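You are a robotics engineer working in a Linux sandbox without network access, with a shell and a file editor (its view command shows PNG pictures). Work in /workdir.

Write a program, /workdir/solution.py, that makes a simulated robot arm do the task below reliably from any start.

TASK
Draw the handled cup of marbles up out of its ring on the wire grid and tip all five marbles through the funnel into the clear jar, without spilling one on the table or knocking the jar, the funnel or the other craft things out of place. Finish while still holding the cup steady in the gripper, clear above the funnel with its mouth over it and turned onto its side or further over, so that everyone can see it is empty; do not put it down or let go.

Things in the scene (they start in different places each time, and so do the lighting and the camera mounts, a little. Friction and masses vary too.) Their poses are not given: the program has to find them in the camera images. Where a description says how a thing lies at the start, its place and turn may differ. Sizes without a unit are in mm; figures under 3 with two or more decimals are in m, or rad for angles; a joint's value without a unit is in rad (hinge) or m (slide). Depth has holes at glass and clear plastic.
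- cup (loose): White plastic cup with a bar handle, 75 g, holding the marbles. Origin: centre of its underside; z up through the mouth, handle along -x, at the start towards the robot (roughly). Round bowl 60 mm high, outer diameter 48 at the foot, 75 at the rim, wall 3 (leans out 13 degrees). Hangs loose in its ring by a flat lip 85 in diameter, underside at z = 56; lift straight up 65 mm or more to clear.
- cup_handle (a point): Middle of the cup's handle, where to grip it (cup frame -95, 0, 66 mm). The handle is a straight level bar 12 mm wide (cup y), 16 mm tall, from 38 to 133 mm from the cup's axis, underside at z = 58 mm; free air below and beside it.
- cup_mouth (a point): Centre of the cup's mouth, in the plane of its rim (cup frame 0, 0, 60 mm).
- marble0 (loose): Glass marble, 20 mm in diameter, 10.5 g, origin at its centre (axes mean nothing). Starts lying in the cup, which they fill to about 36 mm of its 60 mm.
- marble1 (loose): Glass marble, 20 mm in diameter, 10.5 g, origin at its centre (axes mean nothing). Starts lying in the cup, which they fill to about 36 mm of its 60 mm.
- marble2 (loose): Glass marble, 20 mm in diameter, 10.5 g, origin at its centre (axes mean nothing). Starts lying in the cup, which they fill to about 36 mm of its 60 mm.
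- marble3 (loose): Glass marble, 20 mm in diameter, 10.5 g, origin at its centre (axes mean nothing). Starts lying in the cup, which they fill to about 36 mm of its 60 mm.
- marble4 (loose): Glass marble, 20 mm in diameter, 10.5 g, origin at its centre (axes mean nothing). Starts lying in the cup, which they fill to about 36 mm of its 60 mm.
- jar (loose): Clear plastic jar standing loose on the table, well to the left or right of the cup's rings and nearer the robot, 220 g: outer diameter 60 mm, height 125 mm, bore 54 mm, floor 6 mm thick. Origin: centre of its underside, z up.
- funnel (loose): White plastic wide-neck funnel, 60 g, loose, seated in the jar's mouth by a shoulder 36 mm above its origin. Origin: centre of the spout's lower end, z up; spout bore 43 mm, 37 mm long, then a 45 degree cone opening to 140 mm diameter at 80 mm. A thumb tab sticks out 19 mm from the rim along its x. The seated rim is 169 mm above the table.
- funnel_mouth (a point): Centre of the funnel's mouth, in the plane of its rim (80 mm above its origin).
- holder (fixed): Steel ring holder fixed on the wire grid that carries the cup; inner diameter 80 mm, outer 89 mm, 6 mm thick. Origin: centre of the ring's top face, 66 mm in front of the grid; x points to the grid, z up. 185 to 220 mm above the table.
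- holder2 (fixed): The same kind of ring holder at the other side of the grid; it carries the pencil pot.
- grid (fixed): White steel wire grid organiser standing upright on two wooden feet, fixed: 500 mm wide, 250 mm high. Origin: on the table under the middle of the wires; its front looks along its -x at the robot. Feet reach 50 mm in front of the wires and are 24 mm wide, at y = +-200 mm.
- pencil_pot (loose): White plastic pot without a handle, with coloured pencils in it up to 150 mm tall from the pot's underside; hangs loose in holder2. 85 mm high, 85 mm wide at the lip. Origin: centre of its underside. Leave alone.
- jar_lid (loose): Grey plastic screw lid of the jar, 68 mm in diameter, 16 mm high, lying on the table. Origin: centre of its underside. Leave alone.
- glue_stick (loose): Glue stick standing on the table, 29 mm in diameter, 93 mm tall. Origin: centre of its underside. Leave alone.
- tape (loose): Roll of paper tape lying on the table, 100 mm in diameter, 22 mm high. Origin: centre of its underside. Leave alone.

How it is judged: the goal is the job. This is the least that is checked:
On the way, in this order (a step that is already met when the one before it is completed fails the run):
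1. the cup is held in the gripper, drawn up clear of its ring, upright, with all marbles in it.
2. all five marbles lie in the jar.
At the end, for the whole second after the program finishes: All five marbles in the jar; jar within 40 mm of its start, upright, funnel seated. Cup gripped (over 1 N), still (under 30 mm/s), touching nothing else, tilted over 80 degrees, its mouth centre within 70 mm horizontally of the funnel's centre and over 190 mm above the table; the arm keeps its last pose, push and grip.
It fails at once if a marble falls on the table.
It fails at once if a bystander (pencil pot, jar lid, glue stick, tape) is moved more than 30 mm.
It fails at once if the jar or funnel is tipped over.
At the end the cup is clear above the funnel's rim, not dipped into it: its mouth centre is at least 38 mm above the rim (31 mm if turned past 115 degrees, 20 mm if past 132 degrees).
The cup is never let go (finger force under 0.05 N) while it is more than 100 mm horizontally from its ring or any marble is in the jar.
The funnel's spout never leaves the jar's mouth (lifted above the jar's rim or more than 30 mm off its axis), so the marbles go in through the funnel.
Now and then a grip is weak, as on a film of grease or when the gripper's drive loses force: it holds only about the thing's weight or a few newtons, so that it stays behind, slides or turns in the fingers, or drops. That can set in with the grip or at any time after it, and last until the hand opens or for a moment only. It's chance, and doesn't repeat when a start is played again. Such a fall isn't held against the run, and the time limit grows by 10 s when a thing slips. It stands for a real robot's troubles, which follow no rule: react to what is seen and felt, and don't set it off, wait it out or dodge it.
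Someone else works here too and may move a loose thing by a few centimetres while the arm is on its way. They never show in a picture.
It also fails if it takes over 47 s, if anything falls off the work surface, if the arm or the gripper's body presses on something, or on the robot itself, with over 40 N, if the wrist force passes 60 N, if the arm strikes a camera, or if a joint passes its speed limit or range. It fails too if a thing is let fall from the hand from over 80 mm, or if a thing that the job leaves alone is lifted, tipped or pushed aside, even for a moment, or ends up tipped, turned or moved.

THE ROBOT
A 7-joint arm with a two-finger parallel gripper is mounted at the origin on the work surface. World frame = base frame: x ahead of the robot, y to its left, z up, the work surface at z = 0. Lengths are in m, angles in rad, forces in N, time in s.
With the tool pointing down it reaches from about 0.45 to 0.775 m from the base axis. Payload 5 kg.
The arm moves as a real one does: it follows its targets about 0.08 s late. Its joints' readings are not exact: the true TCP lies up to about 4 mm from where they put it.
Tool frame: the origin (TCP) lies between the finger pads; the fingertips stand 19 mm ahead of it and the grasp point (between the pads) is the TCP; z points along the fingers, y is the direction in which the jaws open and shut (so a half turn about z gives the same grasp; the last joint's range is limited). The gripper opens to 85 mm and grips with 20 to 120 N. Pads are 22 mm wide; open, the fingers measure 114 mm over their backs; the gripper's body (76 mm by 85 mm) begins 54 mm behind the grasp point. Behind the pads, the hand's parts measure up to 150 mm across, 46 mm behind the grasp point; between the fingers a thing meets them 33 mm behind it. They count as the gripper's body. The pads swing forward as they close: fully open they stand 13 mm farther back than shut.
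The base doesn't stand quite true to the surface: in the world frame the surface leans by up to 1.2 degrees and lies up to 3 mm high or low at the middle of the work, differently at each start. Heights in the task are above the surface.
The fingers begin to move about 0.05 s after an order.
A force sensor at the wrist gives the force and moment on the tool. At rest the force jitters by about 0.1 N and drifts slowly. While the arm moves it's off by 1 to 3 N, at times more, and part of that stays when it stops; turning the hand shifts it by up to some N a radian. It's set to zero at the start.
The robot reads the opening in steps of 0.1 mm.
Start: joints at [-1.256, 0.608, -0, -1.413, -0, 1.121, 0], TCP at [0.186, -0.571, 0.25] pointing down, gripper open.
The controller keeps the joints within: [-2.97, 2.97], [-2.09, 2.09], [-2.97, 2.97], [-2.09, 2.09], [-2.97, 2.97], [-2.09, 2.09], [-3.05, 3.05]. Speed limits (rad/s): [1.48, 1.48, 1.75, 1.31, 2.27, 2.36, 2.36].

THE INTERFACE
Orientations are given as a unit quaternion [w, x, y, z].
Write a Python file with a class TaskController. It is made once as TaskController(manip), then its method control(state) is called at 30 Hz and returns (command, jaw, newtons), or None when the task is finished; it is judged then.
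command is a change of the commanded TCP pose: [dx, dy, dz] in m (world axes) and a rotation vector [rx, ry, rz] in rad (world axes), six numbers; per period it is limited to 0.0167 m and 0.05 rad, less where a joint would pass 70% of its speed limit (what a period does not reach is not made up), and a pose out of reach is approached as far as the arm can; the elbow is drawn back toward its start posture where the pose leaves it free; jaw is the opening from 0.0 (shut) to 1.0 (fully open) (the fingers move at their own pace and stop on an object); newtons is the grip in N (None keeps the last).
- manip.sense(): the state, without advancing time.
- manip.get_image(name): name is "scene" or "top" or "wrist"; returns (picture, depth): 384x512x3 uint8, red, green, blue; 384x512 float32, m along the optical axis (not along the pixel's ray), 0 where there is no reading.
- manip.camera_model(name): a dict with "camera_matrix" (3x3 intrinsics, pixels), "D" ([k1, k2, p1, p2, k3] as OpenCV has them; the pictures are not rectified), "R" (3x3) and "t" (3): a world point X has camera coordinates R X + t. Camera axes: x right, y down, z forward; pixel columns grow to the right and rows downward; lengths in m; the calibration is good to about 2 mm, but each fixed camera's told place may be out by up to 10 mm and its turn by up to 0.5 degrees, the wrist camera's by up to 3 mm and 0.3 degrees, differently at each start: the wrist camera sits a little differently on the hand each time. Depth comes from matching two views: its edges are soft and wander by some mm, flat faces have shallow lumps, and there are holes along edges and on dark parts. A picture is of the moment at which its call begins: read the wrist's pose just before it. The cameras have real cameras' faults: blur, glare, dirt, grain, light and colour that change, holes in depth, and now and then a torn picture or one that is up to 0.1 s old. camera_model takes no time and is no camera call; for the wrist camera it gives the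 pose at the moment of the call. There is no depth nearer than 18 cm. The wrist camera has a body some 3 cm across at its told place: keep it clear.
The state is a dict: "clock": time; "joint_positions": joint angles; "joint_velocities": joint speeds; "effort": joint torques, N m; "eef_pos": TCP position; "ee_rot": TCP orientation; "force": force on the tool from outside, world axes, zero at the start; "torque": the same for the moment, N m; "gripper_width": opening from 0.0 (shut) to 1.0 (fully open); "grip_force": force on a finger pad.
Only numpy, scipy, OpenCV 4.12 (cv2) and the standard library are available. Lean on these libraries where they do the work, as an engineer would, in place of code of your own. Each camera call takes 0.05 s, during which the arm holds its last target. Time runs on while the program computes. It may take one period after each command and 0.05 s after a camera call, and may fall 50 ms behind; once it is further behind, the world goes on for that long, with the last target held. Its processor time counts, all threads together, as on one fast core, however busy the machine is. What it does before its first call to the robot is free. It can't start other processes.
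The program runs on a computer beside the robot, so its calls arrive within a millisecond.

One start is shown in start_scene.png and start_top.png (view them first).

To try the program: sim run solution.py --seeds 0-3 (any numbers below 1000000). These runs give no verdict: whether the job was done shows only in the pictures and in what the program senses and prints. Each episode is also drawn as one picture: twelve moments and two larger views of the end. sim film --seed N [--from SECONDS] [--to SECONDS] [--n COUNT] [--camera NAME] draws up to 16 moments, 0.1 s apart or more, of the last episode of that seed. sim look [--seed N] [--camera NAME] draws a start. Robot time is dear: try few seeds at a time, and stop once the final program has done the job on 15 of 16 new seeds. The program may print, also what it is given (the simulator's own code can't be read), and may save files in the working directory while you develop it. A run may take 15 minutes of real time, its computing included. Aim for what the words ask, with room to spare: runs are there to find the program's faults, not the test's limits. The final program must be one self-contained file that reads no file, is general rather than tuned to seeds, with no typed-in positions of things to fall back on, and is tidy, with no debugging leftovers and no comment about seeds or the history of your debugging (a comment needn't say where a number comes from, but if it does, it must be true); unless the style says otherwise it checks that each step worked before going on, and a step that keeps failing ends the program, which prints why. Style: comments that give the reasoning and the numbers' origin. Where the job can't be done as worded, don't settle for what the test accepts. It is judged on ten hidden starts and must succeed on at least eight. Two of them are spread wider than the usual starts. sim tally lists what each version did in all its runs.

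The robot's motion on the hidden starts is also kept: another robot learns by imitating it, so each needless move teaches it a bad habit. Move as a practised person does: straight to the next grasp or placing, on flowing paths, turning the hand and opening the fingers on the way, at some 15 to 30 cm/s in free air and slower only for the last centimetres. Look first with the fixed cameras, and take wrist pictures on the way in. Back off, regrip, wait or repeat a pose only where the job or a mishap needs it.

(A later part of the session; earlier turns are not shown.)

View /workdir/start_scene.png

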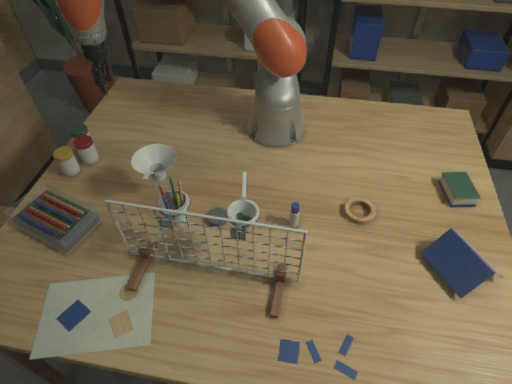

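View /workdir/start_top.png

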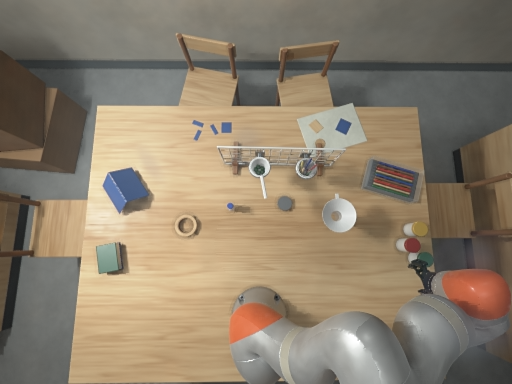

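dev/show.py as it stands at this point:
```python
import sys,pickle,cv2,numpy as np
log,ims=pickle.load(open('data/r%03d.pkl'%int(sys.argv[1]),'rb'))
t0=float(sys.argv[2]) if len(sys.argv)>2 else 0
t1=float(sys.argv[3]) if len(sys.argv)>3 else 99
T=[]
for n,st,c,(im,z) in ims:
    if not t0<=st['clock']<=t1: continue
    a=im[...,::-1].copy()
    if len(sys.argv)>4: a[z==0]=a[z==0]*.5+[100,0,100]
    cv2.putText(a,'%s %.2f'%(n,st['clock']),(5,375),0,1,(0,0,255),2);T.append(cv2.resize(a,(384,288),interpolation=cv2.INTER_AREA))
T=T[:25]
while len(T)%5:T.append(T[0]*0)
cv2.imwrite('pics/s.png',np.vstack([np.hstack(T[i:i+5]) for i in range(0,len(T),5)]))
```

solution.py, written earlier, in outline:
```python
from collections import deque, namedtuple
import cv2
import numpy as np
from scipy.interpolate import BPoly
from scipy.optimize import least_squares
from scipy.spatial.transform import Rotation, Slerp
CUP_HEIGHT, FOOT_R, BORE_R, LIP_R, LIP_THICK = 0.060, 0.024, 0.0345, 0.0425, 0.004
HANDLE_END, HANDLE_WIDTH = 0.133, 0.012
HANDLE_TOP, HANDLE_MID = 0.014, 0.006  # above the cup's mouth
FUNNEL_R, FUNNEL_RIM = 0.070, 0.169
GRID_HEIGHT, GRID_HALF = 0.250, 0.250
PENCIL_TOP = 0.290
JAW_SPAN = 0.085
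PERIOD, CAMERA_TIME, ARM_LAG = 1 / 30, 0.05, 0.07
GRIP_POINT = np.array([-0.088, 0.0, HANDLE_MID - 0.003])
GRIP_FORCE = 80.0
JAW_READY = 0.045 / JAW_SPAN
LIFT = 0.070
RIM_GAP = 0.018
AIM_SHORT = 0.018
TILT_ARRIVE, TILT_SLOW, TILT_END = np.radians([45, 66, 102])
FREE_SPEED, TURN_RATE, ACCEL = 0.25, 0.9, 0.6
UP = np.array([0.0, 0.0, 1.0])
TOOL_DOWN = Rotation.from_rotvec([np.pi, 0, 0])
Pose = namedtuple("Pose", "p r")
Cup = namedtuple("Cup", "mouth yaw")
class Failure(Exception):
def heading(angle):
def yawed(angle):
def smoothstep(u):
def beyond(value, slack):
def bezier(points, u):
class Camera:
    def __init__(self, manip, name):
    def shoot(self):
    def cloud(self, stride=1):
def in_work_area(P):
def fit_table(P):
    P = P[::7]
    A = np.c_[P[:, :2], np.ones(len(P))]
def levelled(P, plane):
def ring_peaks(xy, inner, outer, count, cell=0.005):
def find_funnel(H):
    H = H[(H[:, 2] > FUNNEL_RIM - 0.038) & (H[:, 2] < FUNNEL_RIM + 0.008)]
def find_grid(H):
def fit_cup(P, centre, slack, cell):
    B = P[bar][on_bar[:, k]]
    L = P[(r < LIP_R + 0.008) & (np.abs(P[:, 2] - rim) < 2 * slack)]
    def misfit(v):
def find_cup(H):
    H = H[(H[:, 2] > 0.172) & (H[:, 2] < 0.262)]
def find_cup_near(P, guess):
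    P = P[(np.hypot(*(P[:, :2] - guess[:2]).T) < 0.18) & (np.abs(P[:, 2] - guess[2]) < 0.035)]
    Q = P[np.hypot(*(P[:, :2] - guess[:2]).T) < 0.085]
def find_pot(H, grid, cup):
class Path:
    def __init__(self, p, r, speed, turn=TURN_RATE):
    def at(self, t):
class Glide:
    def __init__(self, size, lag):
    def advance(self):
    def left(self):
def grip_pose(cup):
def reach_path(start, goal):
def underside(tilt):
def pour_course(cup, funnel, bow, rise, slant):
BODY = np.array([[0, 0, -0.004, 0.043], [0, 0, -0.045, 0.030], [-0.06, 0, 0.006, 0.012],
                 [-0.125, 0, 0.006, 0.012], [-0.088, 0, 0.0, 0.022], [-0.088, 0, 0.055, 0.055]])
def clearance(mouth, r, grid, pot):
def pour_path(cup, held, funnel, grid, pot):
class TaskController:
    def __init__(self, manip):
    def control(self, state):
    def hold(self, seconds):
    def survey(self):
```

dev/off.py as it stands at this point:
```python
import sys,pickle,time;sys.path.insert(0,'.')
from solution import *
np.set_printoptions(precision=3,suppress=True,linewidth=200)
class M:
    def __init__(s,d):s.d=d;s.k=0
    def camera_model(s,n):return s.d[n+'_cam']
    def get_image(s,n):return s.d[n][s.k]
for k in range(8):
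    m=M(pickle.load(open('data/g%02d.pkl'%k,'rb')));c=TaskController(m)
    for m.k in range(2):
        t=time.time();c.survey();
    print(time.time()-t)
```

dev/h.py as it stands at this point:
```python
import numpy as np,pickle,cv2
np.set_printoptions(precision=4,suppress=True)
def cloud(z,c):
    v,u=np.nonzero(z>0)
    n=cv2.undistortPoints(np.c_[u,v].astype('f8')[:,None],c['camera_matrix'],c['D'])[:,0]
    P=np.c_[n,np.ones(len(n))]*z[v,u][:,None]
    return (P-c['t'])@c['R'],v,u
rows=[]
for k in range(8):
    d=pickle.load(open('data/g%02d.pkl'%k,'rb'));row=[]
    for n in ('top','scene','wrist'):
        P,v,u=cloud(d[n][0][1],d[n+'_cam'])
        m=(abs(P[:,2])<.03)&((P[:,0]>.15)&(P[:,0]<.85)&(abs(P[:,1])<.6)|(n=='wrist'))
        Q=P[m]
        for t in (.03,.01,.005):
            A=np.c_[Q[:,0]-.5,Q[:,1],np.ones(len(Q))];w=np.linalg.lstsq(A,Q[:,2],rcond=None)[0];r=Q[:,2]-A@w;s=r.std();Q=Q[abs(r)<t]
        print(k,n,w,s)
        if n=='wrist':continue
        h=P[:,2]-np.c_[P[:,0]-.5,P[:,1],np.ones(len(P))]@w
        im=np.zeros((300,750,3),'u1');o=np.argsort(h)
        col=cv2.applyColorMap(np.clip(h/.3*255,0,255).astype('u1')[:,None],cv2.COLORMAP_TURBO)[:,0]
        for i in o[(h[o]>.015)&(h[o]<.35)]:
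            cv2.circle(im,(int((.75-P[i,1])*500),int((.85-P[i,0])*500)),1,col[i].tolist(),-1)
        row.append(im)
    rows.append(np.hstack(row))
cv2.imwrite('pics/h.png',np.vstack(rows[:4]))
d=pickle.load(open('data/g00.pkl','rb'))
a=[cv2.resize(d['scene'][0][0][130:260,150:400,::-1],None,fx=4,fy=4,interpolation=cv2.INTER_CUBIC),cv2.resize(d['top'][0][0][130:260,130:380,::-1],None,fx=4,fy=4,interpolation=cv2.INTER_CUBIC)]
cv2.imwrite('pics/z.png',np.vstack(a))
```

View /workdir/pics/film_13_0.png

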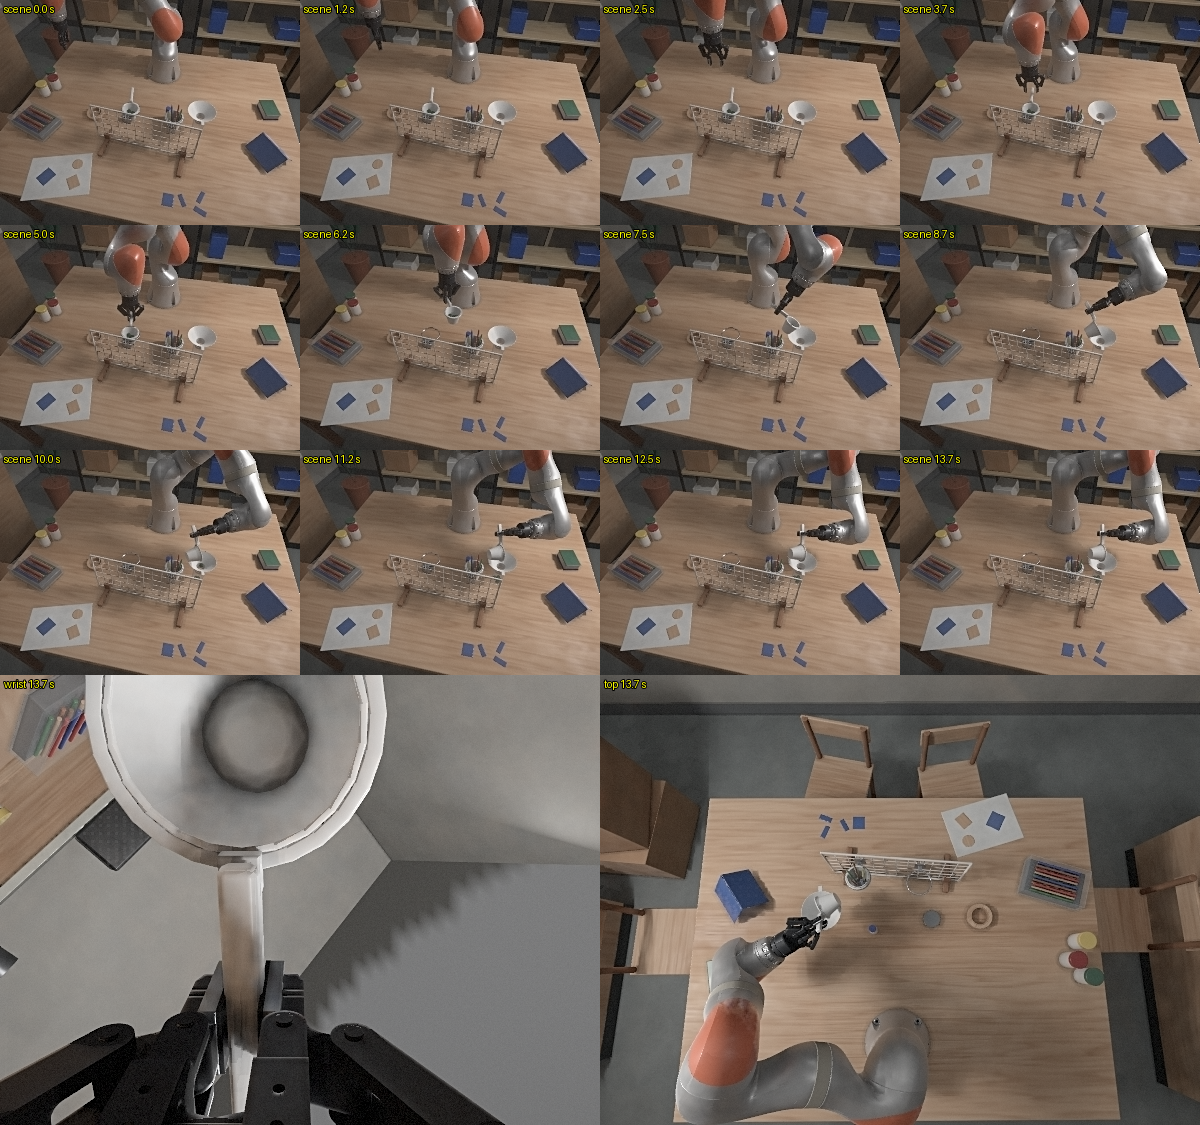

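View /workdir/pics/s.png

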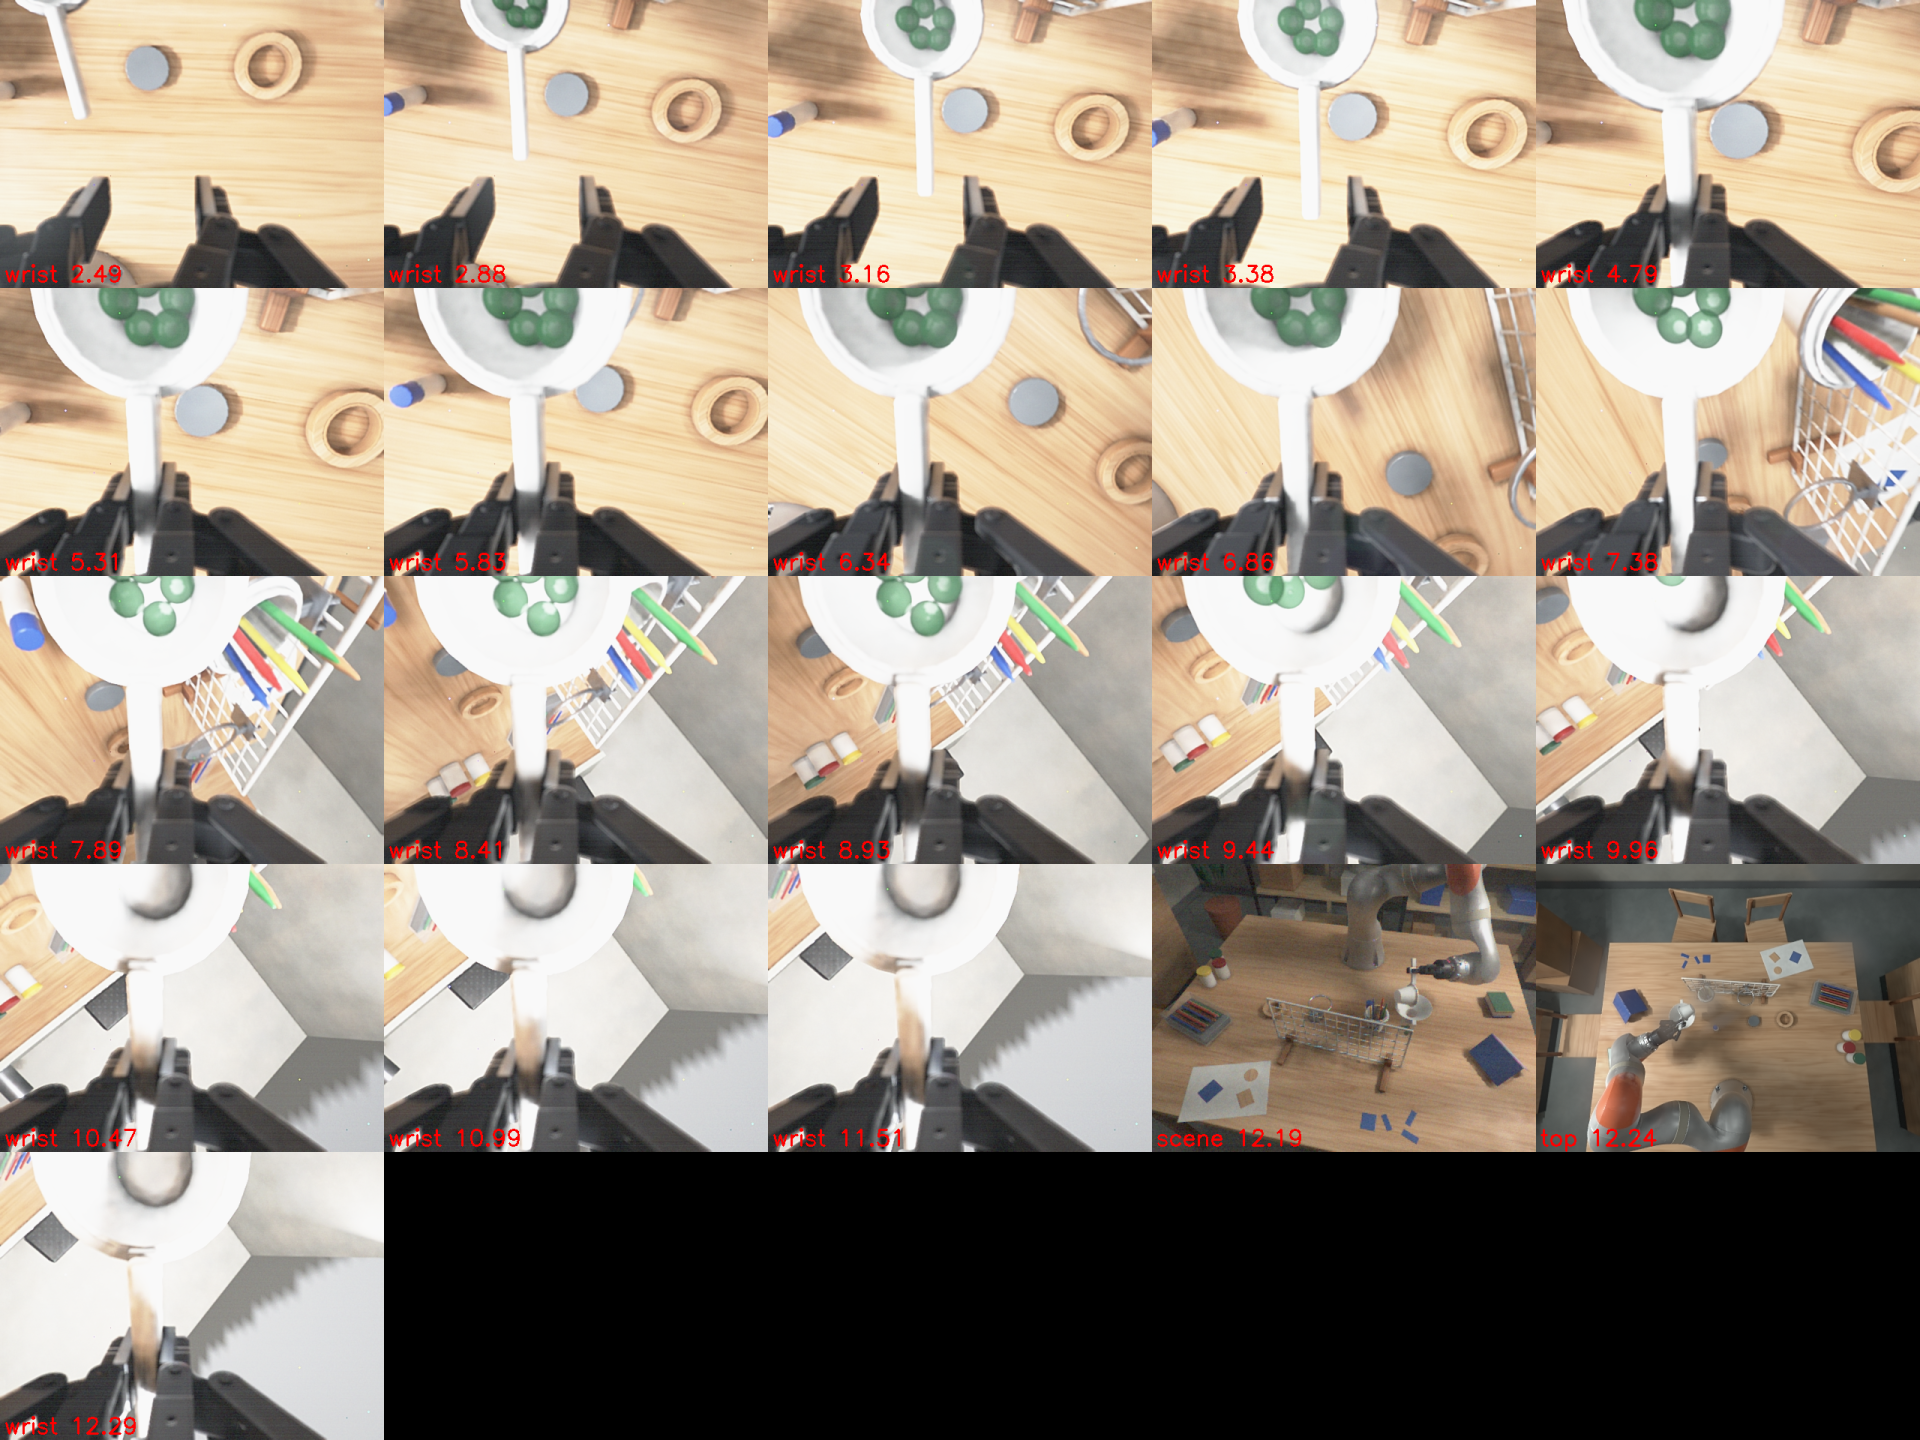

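```bash
cd /workdir; python dev/show.py 1 4 12 m; sim film --seed 0 --from 9.2 --to 10.7 --n 16 --camera scene; cat > dev/tr.py <<'E'
import sys,pickle,numpy as np
from scipy.spatial.transform import Rotation as R
np.set_printoptions(precision=3,suppress=True,linewidth=220)
log,ims=pickle.load(open('data/r%03d.pkl'%int(sys.argv[1]),'rb'))
t0,t1,k=float(sys.argv[2]),float(sys.argv[3]),int(sys.argv[4])
for st,r,p,q in [l for l in log if t0<=l[0]['clock']<=t1][::k]:
    r_=R.from_quat(st['ee_rot'],scalar_first=True)
    print('%.2f'%st['clock'],st['eef_pos'],'e',((p-st['eef_pos'])*1000).round(1),'%.1f'%np.degrees((R.from_quat(q)*r_.inv()).magnitude()),'F',st['force'].round(1),'Mtool',r_.inv().apply(st['torque']),'w %.1f g %.1f'%(st['gripper_width']*85,st['grip_force']),st['joint_positions'].round(2))
E
python dev/tr.py 1 3.9 5.3 1;python dev/tr.py 1 5.3 13 6
```

View /workdir/pics/s.png

```text
picture: /workdir/pics/part_0_0.png
3.92 [ 0.472 -0.098  0.23 ] e [-0.   0.  -8.9] 0.0 F [-1.2 -0.2 -0.3] Mtool [-0.011 -0.04  -0.011] w 45.1 g 0.0 [-0.41  0.4   0.25 -1.82 -0.12  0.94 -0.27]
3.96 [ 0.472 -0.098  0.227] e [-0.  -0.  -8.8] 0.0 F [-1.  -0.3 -0. ] Mtool [-0.01  -0.031 -0.018] w 45.1 g 0.0 [-0.4   0.41  0.25 -1.82 -0.12  0.93 -0.27]
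3.99 [ 0.472 -0.098  0.224] e [-0.  -0.  -8.3] 0.0 F [-0.9  0.1  0.2] Mtool [-0.015 -0.04  -0.015] w 45.1 g 0.0 [-0.4   0.41  0.25 -1.82 -0.12  0.93 -0.27]
4.03 [ 0.472 -0.098  0.222] e [-0.  -0.  -6.9] 0.0 F [-1.  -0.  -0.3] Mtool [-0.009 -0.006 -0.002] w 45.1 g 0.0 [-0.4   0.41  0.24 -1.82 -0.12  0.92 -0.27]
4.06 [ 0.472 -0.098  0.219] e [-0.  -0.  -5.3] 0.0 F [-0.8 -0.4 -0.5] Mtool [-0.021 -0.034  0.001] w 45.1 g 0.0 [-0.4   0.42  0.24 -1.83 -0.12  0.91 -0.27]
4.09 [ 0.472 -0.098  0.217] e [ 0.  -0.  -4.1] 0.0 F [-0.9 -0.4 -1.2] Mtool [-0.018 -0.027 -0.01 ] w 45.1 g 0.0 [-0.39  0.42  0.24 -1.83 -0.12  0.91 -0.27]
4.12 [ 0.472 -0.098  0.215] e [ 0.1 -0.  -2.5] 0.0 F [-0.9 -0.8 -0.8] Mtool [-0.026 -0.027 -0.021] w 45.1 g 0.0 [-0.39  0.42  0.23 -1.83 -0.12  0.9  -0.27]
4.16 [ 0.472 -0.098  0.214] e [ 0.1 -0.  -1.3] 0.0 F [-0.8 -1.  -0.9] Mtool [-0.008 -0.032 -0.003] w 45.1 g 0.0 [-0.39  0.42  0.23 -1.83 -0.12  0.9  -0.27]
4.19 [ 0.472 -0.098  0.214] e [ 0.1 -0.  -0.6] 0.0 F [-1.  -0.6 -0.8] Mtool [-0.011 -0.026 -0.015] w 45.1 g 0.0 [-0.39  0.43  0.23 -1.83 -0.12  0.9  -0.27]
4.22 [ 0.472 -0.098  0.213] e [ 0.1 -0.  -0.2] 0.0 F [-0.8 -0.6 -0.4] Mtool [-0.029 -0.032  0.002] w 45.1 g 0.0 [-0.38  0.43  0.23 -1.83 -0.12  0.9  -0.27]
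4.26 [ 0.472 -0.098  0.213] e [ 0.1 -0.  -0.1] 0.0 F [-0.6 -0.6 -0.2] Mtool [-0.016 -0.036 -0.005] w 45.1 g 0.0 [-0.38  0.43  0.22 -1.83 -0.12  0.9  -0.28]
4.29 [ 0.472 -0.098  0.213] e [ 0. -0. -0.] 0.0 F [-0.9 -0.4 -0.3] Mtool [-0.013 -0.022  0.001] w 43.6 g 0.0 [-0.38  0.43  0.22 -1.83 -0.12  0.9  -0.28]
4.33 [ 0.472 -0.098  0.213] e [ 0. -0. -0.] 0.0 F [-0.8 -0.4 -0.4] Mtool [-0.027 -0.033 -0.002] w 39.1 g 0.0 [-0.38  0.43  0.22 -1.83 -0.11  0.9  -0.28]
4.36 [ 0.472 -0.098  0.213] e [ 0. -0.  0.] 0.0 F [-0.7 -0.3 -0.2] Mtool [-0.02  -0.027 -0.021] w 34.3 g 0.0 [-0.38  0.43  0.22 -1.83 -0.11  0.9  -0.28]
4.39 [ 0.472 -0.098  0.213] e [ 0. -0.  0.] 0.0 F [-0.8 -0.5 -0.1] Mtool [-0.017 -0.042 -0.009] w 29.3 g 0.0 [-0.38  0.43  0.21 -1.83 -0.11  0.9  -0.28]
4.42 [ 0.472 -0.098  0.213] e [ 0. -0.  0.] 0.0 F [-0.8 -0.4 -0.1] Mtool [-0.013 -0.029 -0.012] w 24.4 g 0.0 [-0.37  0.42  0.21 -1.83 -0.11  0.9  -0.28]
4.46 [ 0.472 -0.098  0.213] e [ 0. -0.  0.] 0.0 F [-0.8 -0.5 -0. ] Mtool [-0.025 -0.03  -0.016] w 19.3 g 0.0 [-0.37  0.42  0.21 -1.83 -0.11  0.9  -0.28]
4.49 [ 0.472 -0.098  0.213] e [ 0. -0.  0.] 0.0 F [-1.4  0.1 -0.2] Mtool [ 0.004 -0.071  0.002] w 14.3 g 0.0 [-0.37  0.42  0.21 -1.83 -0.11  0.9  -0.28]
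4.53 [ 0.472 -0.098  0.213] e [ 0. -0. -0.] 0.0 F [-0.6 -0.8  2.1] Mtool [-0.2    0.079  0.103] w 10.8 g 80.1 [-0.37  0.42  0.21 -1.83 -0.11  0.9  -0.28]
4.56 [ 0.472 -0.098  0.213] e [-0.1  0.  -0. ] 0.0 F [-0.4 -0.6  1.8] Mtool [0.018 0.058 0.003] w 10.8 g 78.9 [-0.37  0.42  0.2  -1.83 -0.11  0.9  -0.28]
4.59 [ 0.472 -0.098  0.213] e [-0.1  0.  -0.1] 0.0 F [-0.8 -0.6  1.7] Mtool [0.021 0.026 0.016] w 10.8 g 78.9 [-0.37  0.42  0.2  -1.83 -0.11  0.9  -0.28]
4.62 [ 0.472 -0.098  0.213] e [-0.1  0.  -0.1] 0.0 F [-1.1 -0.7  1.8] Mtool [0.037 0.021 0.012] w 10.8 g 78.9 [-0.36  0.42  0.2  -1.83 -0.1   0.9  -0.29]
4.66 [ 0.472 -0.098  0.213] e [-0.1  0.  -0.1] 0.0 F [-0.9 -0.7  1.9] Mtool [ 0.028  0.009 -0.006] w 10.8 g 78.9 [-0.36  0.42  0.2  -1.83 -0.1   0.9  -0.29]
4.69 [ 0.472 -0.098  0.213] e [-0.1  0.  -0.1] 0.0 F [-1.  -0.7  1.7] Mtool [0.016 0.013 0.001] w 10.8 g 78.9 [-0.36  0.42  0.2  -1.83 -0.1   0.9  -0.29]
4.72 [ 0.472 -0.098  0.213] e [-0.1  0.  -0.1] 0.0 F [-0.8 -0.6  1.6] Mtool [-0.001  0.016 -0.004] w 10.8 g 78.9 [-0.36  0.42  0.19 -1.83 -0.1   0.9  -0.29]
4.76 [ 0.472 -0.098  0.213] e [-0.   0.   1.5] 0.0 F [-1.  -0.7  1.6] Mtool [0.022 0.013 0.008] w 10.8 g 78.9 [-0.36  0.42  0.19 -1.83 -0.1   0.9  -0.29]
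4.79 [ 0.472 -0.098  0.213] e [-0.   0.   4.1] 0.0 F [-0.4 -0.8  0.3] Mtool [-0.021  0.113  0.038] w 10.8 g 78.9 [-0.36  0.42  0.19 -1.83 -0.1   0.9  -0.29]
4.88 [ 0.472 -0.098  0.214] e [ 0.1 -0.   5.4] 0.0 F [-0.7 -0.6 -2.6] Mtool [-0.022 -0.126 -0.017] w 10.8 g 78.4 [-0.35  0.42  0.19 -1.83 -0.1   0.9  -0.29]
4.91 [ 0.472 -0.098  0.215] e [ 0.1 -0.   7.1] 0.0 F [-0.6 -0.5 -3.2] Mtool [-0.03  -0.155 -0.011] w 10.8 g 78.4 [-0.35  0.42  0.18 -1.83 -0.1   0.9  -0.29]
4.94 [ 0.472 -0.098  0.217] e [ 0.2 -0.   8.1] 0.0 F [-0.7 -0.3 -2.3] Mtool [-0.003 -0.164 -0.003] w 10.8 g 78.4 [-0.35  0.42  0.18 -1.83 -0.09  0.91 -0.29]
4.97 [ 0.472 -0.098  0.219] e [ 0.2 -0.   8.6] 0.0 F [-0.9 -0.7 -2.3] Mtool [-0.03  -0.149 -0.016] w 10.8 g 78.4 [-0.35  0.41  0.18 -1.83 -0.09  0.91 -0.3 ]
5.01 [ 0.472 -0.098  0.221] e [ 0.1 -0.   8.8] 0.0 F [-0.6 -0.7 -1.8] Mtool [-0.006 -0.138 -0.004] w 10.8 g 78.4 [-0.35  0.41  0.18 -1.82 -0.09  0.92 -0.3 ]
5.04 [ 0.472 -0.098  0.224] e [ 0.1 -0.   8.9] 0.0 F [-1.  -0.9 -1.7] Mtool [-0.003 -0.143 -0.027] w 10.8 g 78.4 [-0.35  0.41  0.18 -1.82 -0.09  0.92 -0.3 ]
5.08 [ 0.472 -0.098  0.227] e [ 0.1 -0.   9. ] 0.0 F [-0.8 -0.7 -2. ] Mtool [-0.015 -0.147  0.001] w 10.8 g 78.4 [-0.35  0.4   0.18 -1.82 -0.09  0.93 -0.3 ]
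5.11 [ 0.472 -0.098  0.229] e [ 0.1 -0.   9.2] 0.0 F [-1.4 -0.6 -1.8] Mtool [-0.032 -0.143  0.002] w 10.8 g 78.4 [-0.35  0.4   0.18 -1.82 -0.08  0.94 -0.3 ]
5.14 [ 0.472 -0.098  0.232] e [ 0.1 -0.   9.5] 0.0 F [-1.5 -0.8 -2.6] Mtool [-0.008 -0.137 -0.01 ] w 10.8 g 78.4 [-0.34  0.39  0.18 -1.81 -0.08  0.94 -0.3 ]
5.17 [ 0.472 -0.098  0.235] e [ 0.1 -0.   9.9] 0.0 F [-1.2 -1.1 -1.9] Mtool [-0.025 -0.156  0.001] w 10.8 g 78.4 [-0.34  0.39  0.17 -1.81 -0.08  0.95 -0.31]
5.21 [ 0.472 -0.098  0.238] e [ 0.1 -0.  10.3] 0.0 F [-0.8 -0.9 -2. ] Mtool [-0.022 -0.13   0.007] w 10.8 g 78.4 [-0.34  0.39  0.17 -1.81 -0.08  0.95 -0.31]
5.24 [ 0.472 -0.098  0.241] e [ 0.1 -0.  10.8] 0.0 F [-0.8 -0.8 -1.7] Mtool [-0.032 -0.145 -0.017] w 10.8 g 78.4 [-0.34  0.38  0.17 -1.81 -0.08  0.96 -0.31]
5.28 [ 0.472 -0.098  0.244] e [ 0.1  0.  14.1] 0.0 F [-0.9 -0.9 -2. ] Mtool [-0.026 -0.145 -0.018] w 10.8 g 78.4 [-0.34  0.38  0.17 -1.8  -0.08  0.97 -0.31]
5.31 [ 0.472 -0.098  0.247] e [ 0.1 -0.  17.8] 0.0 F [-0.5 -0.7 -4.1] Mtool [-0.017 -0.136 -0.01 ] w 10.8 g 78.4 [-0.34  0.37  0.17 -1.8  -0.07  0.98 -0.31]
5.56 [ 0.472 -0.098  0.277] e [-4.5  3.1 14.6] 0.2 F [ 0.1 -0.9 -1.2] Mtool [-0.039 -0.089 -0.013] w 10.8 g 78.4 [-0.33  0.33  0.16 -1.77 -0.06  1.05 -0.32]
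5.76 [ 0.456 -0.086  0.296] e [-15.4  11.7   3.1] 2.3 F [-0.3 -1.4 -0.5] Mtool [-0.07  -0.118  0.005] w 10.8 g 78.4 [-0.32  0.27  0.16 -1.79 -0.05  1.08 -0.33]
6.01 [ 0.421 -0.057  0.299] e [-12.4  12.8  -1.3] 5.7 F [-2.   0.5 -0.7] Mtool [ 0.039 -0.207 -0.021] w 10.8 g 78.4 [-0.3   0.18  0.19 -1.9  -0.04  1.07 -0.44]
6.21 [ 0.402 -0.035  0.296] e [-5.6 11.1 -2.3] 5.7 F [-2.1 -1.  -1.2] Mtool [-0.002 -0.164  0.006] w 10.8 g 78.4 [-0.28  0.14  0.21 -1.96 -0.03  1.05 -0.57]
6.46 [ 0.394 -0.01   0.291] e [-0.5 13.4 -3.2] 6.2 F [-1.1 -3.4 -1.2] Mtool [-0.144 -0.258  0.018] w 10.8 g 78.4 [-0.25  0.12  0.24 -1.99 -0.03  1.03 -0.73]
6.66 [0.395 0.014 0.285] e [ 3.6 15.3 -3.3] 5.7 F [-0.4 -1.3 -1.4] Mtool [ 0.002 -0.192 -0.011] w 10.8 g 78.4 [-0.21  0.14  0.27 -1.99 -0.04  1.02 -0.85]
6.86 [0.403 0.043 0.28 ] e [ 9.9 22.8  0.5] 7.8 F [-1.2 -4.8 -0.8] Mtool [ 0.025 -0.272 -0.013] w 10.8 g 78.4 [-0.14  0.17  0.3  -1.98 -0.1   1.01 -0.88]
7.11 [0.42  0.078 0.282] e [ 8.  14.4  2.8] 5.8 F [-0.9 -0.3 -1. ] Mtool [ 0.187  0.094 -0.047] w 10.8 g 78.4 [ 0.01  0.21  0.34 -1.94 -0.31  1.02 -0.74]
7.31 [0.433 0.103 0.288] e [ 7.2 12.   3.5] 5.7 F [-0.5 -0.7 -1.1] Mtool [ 0.344  0.251 -0.06 ] w 10.8 g 78.4 [ 0.17  0.25  0.33 -1.91 -0.51  1.08 -0.56]
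7.56 [0.448 0.127 0.295] e [5.7 9.8 3.3] 5.3 F [-0.6 -0.3 -1.3] Mtool [ 0.513  0.479 -0.056] w 10.8 g 78.4 [ 0.35  0.33  0.31 -1.86 -0.72  1.18 -0.35]
7.76 [0.456 0.142 0.3  ] e [2.5 7.4 2.5] 4.8 F [-0.9 -0.7 -0.8] Mtool [ 0.615  0.603 -0.074] w 10.8 g 78.4 [ 0.48  0.4   0.27 -1.82 -0.85  1.28 -0.23]
8.01 [0.456 0.155 0.303] e [-2.   4.8  0.7] 3.7 F [-0.4 -2.3 -0.4] Mtool [ 0.647  0.684 -0.052] w 10.8 g 78.4 [ 0.61  0.47  0.21 -1.8  -0.94  1.39 -0.12]
8.21 [0.452 0.162 0.303] e [-1.5  3.8  0.1] 2.8 F [-1.4 -0.7 -0.9] Mtool [ 0.77   0.801 -0.068] w 10.8 g 78.5 [ 0.69  0.51  0.17 -1.8  -0.98  1.45 -0.06]
8.41 [0.449 0.168 0.303] e [-1.7  4.2 -0.3] 2.9 F [-0.5 -1.7 -0.5] Mtool [ 0.771  0.838 -0.073] w 10.8 g 78.5 [ 0.76  0.55  0.12 -1.79 -1.    1.49 -0.02]
8.66 [0.446 0.173 0.302] e [-0.8  2.4 -0.2] 1.6 F [-1.  -1.6 -1.7] Mtool [ 0.841  0.898 -0.064] w 10.8 g 78.5 [ 0.83  0.59  0.08 -1.78 -1.02  1.53  0.01]
8.86 [0.444 0.177 0.301] e [-0.7  2.3 -0.3] 1.5 F [-0.9 -1.2 -1.5] Mtool [ 0.842  0.904 -0.068] w 10.8 g 78.4 [ 0.87  0.62  0.04 -1.77 -1.02  1.55  0.03]
9.11 [0.441 0.181 0.3  ] e [-0.8  2.4 -0.3] 1.5 F [-1.1 -1.4 -1.3] Mtool [ 0.88   0.95  -0.076] w 10.8 g 78.5 [ 0.92  0.65 -0.01 -1.76 -1.03  1.57  0.04]
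9.31 [0.44  0.185 0.299] e [-0.8  2.3  0.7] 1.5 F [-0.7 -1.6 -1.3] Mtool [ 0.874  0.949 -0.061] w 10.8 g 78.5 [ 0.96  0.67 -0.04 -1.76 -1.03  1.58  0.05]
9.56 [0.437 0.189 0.3  ] e [-0.8  2.4  0.7] 1.5 F [-0.3 -1.4 -0.7] Mtool [ 0.848  0.967 -0.073] w 10.8 g 78.5 [ 1.01  0.7  -0.08 -1.75 -1.03  1.6   0.06]
9.76 [0.435 0.192 0.301] e [-0.8  2.4  0.6] 1.5 F [-0.6 -1.3 -0.8] Mtool [ 0.859  0.952 -0.055] w 10.7 g 85.3 [ 1.04  0.73 -0.12 -1.74 -1.02  1.62  0.07]
9.96 [0.433 0.196 0.302] e [-1.3  3.3  0.6] 2.1 F [-0.8 -1.6 -0.6] Mtool [ 0.85   0.95  -0.022] w 10.6 g 91.1 [ 1.08  0.76 -0.15 -1.73 -1.02  1.64  0.07]
10.21 [0.431 0.2   0.302] e [-0.8  2.4  0.4] 1.5 F [-1.  -1.  -1.1] Mtool [ 0.862  0.96  -0.044] w 10.6 g 92.4 [ 1.11  0.79 -0.18 -1.72 -1.02  1.66  0.08]
10.41 [0.429 0.204 0.302] e [-0.8  2.4  0.3] 1.5 F [-1.1 -1.  -0.5] Mtool [ 0.837  0.943 -0.057] w 10.4 g 92.0 [ 1.15  0.82 -0.22 -1.71 -1.02  1.67  0.08]
10.66 [0.427 0.208 0.302] e [-0.8  2.5  0.1] 1.5 F [-0.3 -1.6 -0.4] Mtool [ 0.833  0.945 -0.037] w 10.4 g 93.7 [ 1.18  0.85 -0.25 -1.69 -1.02  1.69  0.08]
10.86 [0.425 0.212 0.302] e [-0.9  2.5  0.1] 1.6 F [-0.9 -1.3 -0.5] Mtool [ 0.839  0.952 -0.044] w 10.4 g 93.6 [ 1.21  0.88 -0.28 -1.68 -1.01  1.7   0.08]
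11.11 [0.422 0.217 0.302] e [-1.2  3.2 -0.1] 2.0 F [-0.7 -1.7 -0.1] Mtool [ 0.825  0.94  -0.043] w 10.4 g 93.5 [ 1.24  0.92 -0.31 -1.67 -1.01  1.72  0.09]
11.31 [0.419 0.222 0.301] e [-1.5  3.6 -0.4] 2.3 F [-0.9 -1.4 -0.4] Mtool [ 0.84   0.953 -0.047] w 10.4 g 93.5 [ 1.26  0.97 -0.34 -1.65 -1.01  1.75  0.09]
11.51 [0.416 0.228 0.3  ] e [-1.1  2.9 -0.4] 1.8 F [-0.8 -0.9 -1.4] Mtool [ 0.837  0.964 -0.054] w 10.4 g 93.5 [ 1.29  1.02 -0.37 -1.63 -1.01  1.78  0.09]
11.76 [0.415 0.23  0.299] e [0.2 0.5 0.3] 0.2 F [-0.7 -1.  -0.5] Mtool [ 0.826  0.939 -0.048] w 10.4 g 93.5 [ 1.31  1.04 -0.39 -1.63 -1.    1.78  0.08]
11.96 [0.415 0.23  0.299] e [0.3 0.4 0.2] 0.2 F [-0.6 -1.1 -0.6] Mtool [ 0.814  0.961 -0.022] w 10.4 g 93.5 [ 1.32  1.05 -0.41 -1.63 -0.99  1.77  0.08]
12.16 [0.415 0.23  0.299] e [0.3 0.4 0.2] 0.2 F [-0.7 -0.9 -0.6] Mtool [ 0.822  0.954 -0.041] w 10.4 g 93.5 [ 1.33  1.05 -0.43 -1.63 -0.99  1.76  0.07]
```

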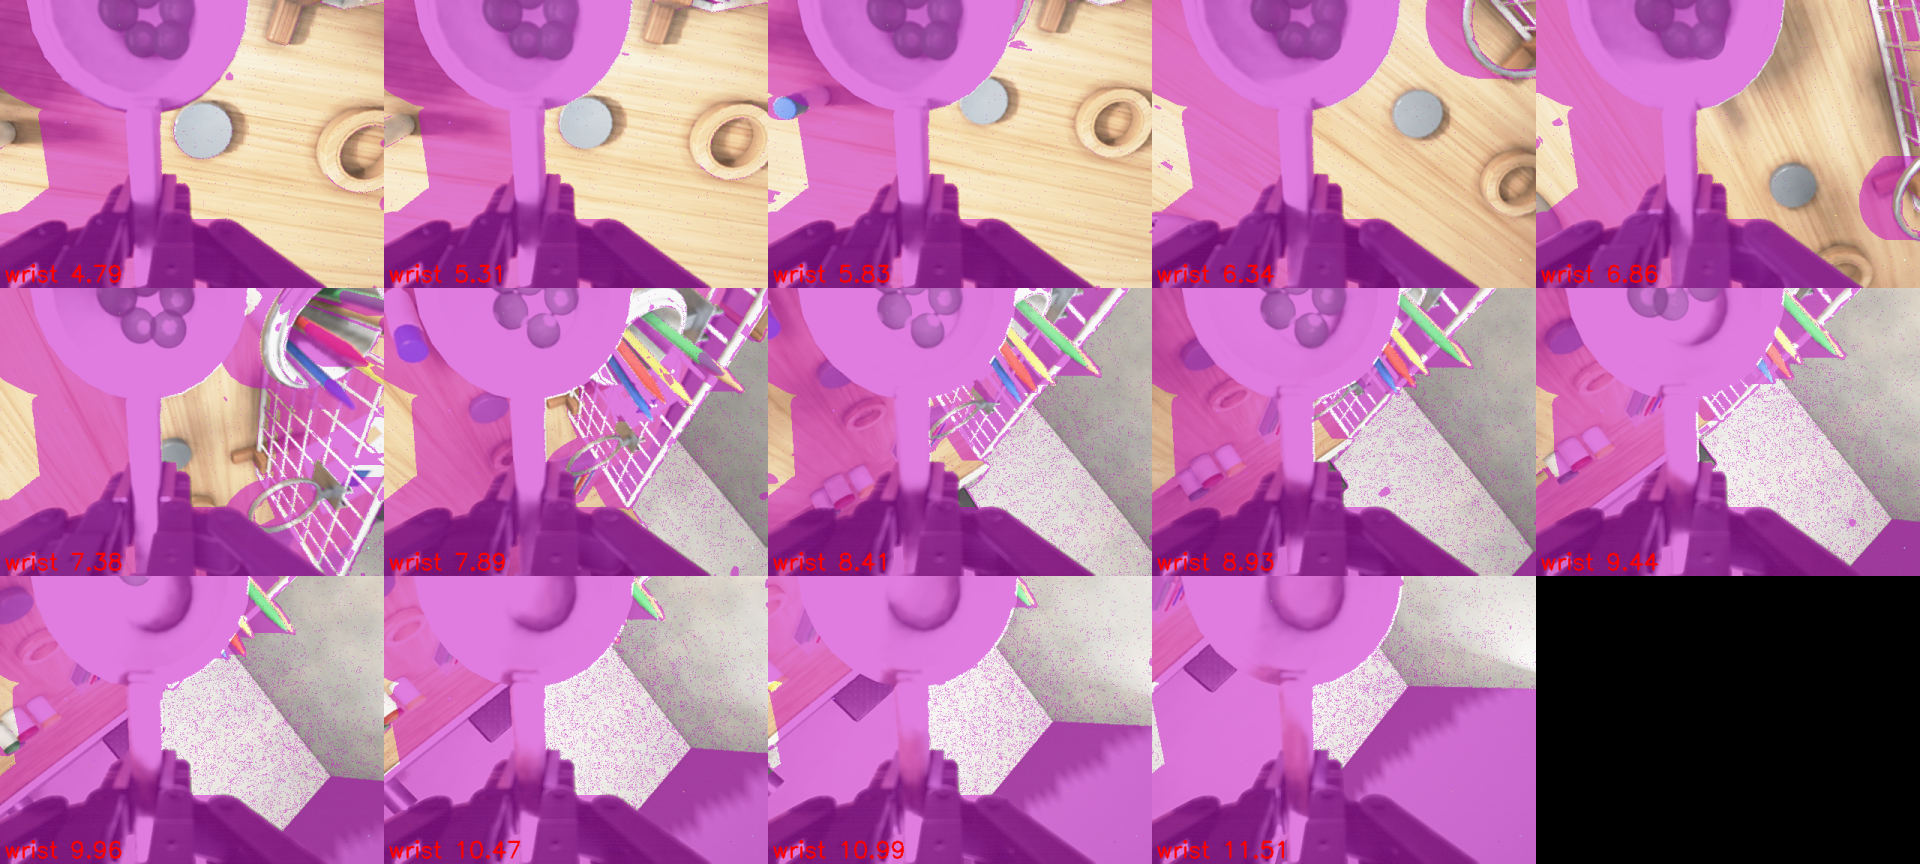

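View /workdir/pics/part_0_0.png

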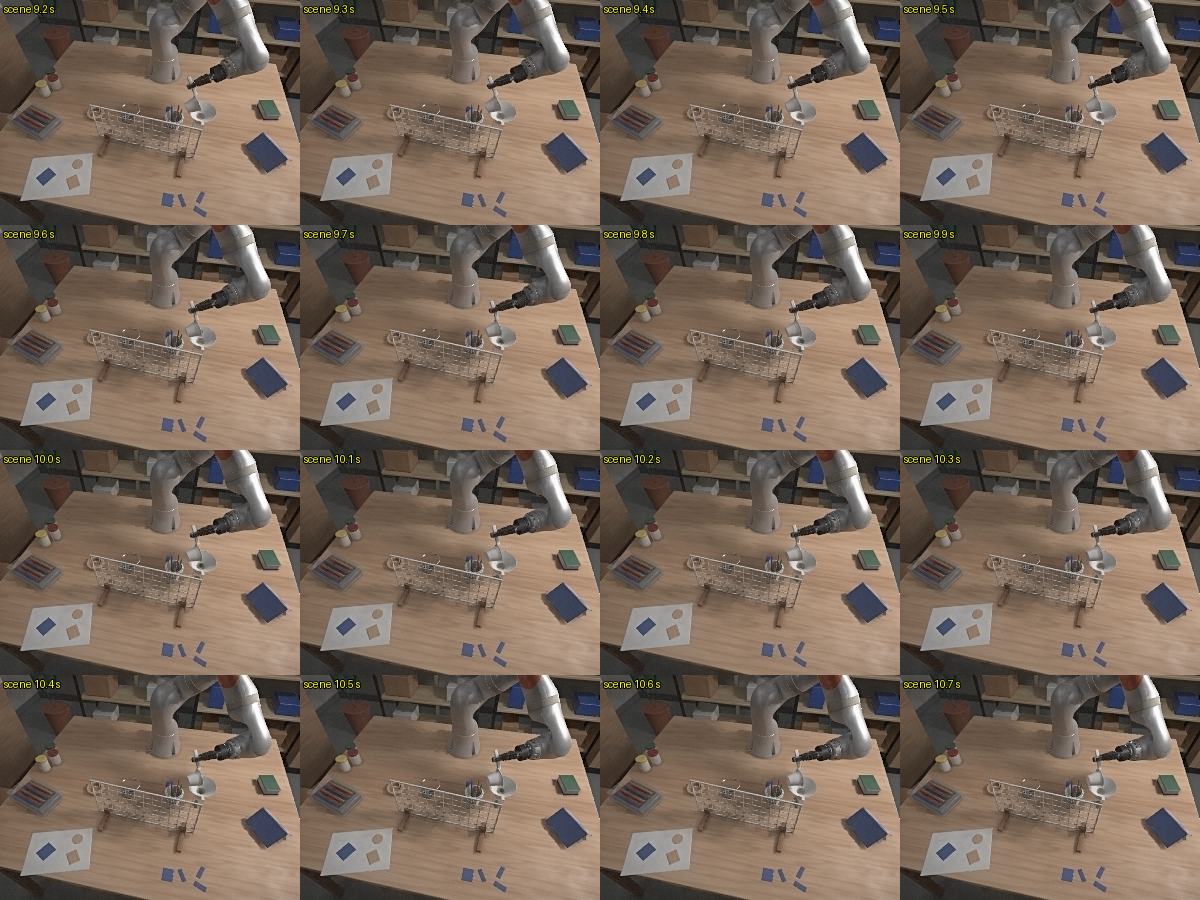

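```bash
cd /workdir; cat > dev/pot.py <<'E'
import sys,pickle;sys.path.insert(0,'.')
from solution import *
import io,contextlib
class M:
    def __init__(s,d):s.d=d;s.k=0
    def camera_model(s,n):return s.d[n+'_cam']
    def get_image(s,n):return s.d[n][s.k]
T=[]
for k in range(8):
    m=M(pickle.load(open('data/g%02d.pkl'%k,'rb')));c=TaskController(m)
    with contextlib.redirect_stdout(io.StringIO()):c.survey()
    col=[]
    for n in ('scene','top'):
        v=c.views[n];H=v['H'];pot=c.pot+(v['cup'].mouth-c.views['scene']['cup'].mouth)[:2]
        r=np.hypot(*(H[:,:2]-pot).T);s=(r<.08)&(H[:,0]<pot[0]+.04)
        if n=='scene':print(k,np.hypot(*(c.pot-v['funnel'])).round(3),[(h,np.percentile(r[s&(H[:,2]>h)&(H[:,2]<h+.03)],95).round(3)) for h in (.18,.21,.24,.27) if (s&(H[:,2]>h)&(H[:,2]<h+.03)).sum()>3],H[s,2].max())
        cam=m.d[n+'_cam'];uv=cv2.projectPoints(np.r_[pot,.22][None],cv2.Rodrigues(cam['R'])[0],cam['t'],cam['camera_matrix'],cam['D'])[0].ravel().astype(int)
        col.append(cv2.resize(m.d[n][0][0][uv[1]-30:uv[1]+30,uv[0]-30:uv[0]+30,::-1],None,fx=4,fy=4,interpolation=cv2.INTER_CUBIC))
    T.append(np.vstack(col))
cv2.imwrite('pics/z.png',np.hstack(T))
E
python dev/pot.py | sed 's/np.float64//g'
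```

View /workdir/pics/z.png

```text
0 0.162 [(0.18, (0.041)), (0.21, (0.047)), (0.24, (0.032)), (0.27, (0.028))] 0.2779844897126836
1 0.432 [(0.18, (0.042)), (0.21, (0.042)), (0.24, (0.03))] 0.2608418897185684
2 0.271 [(0.18, (0.042)), (0.21, (0.045)), (0.24, (0.031))] 0.2725273409254
3 0.537 [(0.18, (0.044)), (0.21, (0.042)), (0.24, (0.037))] 0.27181083748792667
4 0.279 [(0.18, (0.044)), (0.21, (0.045)), (0.24, (0.037))] 0.27129640369342656
5 0.266 [(0.18, (0.044)), (0.21, (0.043)), (0.24, (0.03)), (0.27, (0.028))] 0.2799416332055091
6 0.399 [(0.18, (0.046)), (0.21, (0.035))] 0.24335742170995164
7 0.332 [(0.18, (0.045)), (0.21, (0.043)), (0.24, (0.03))] 0.2585060385983178
```

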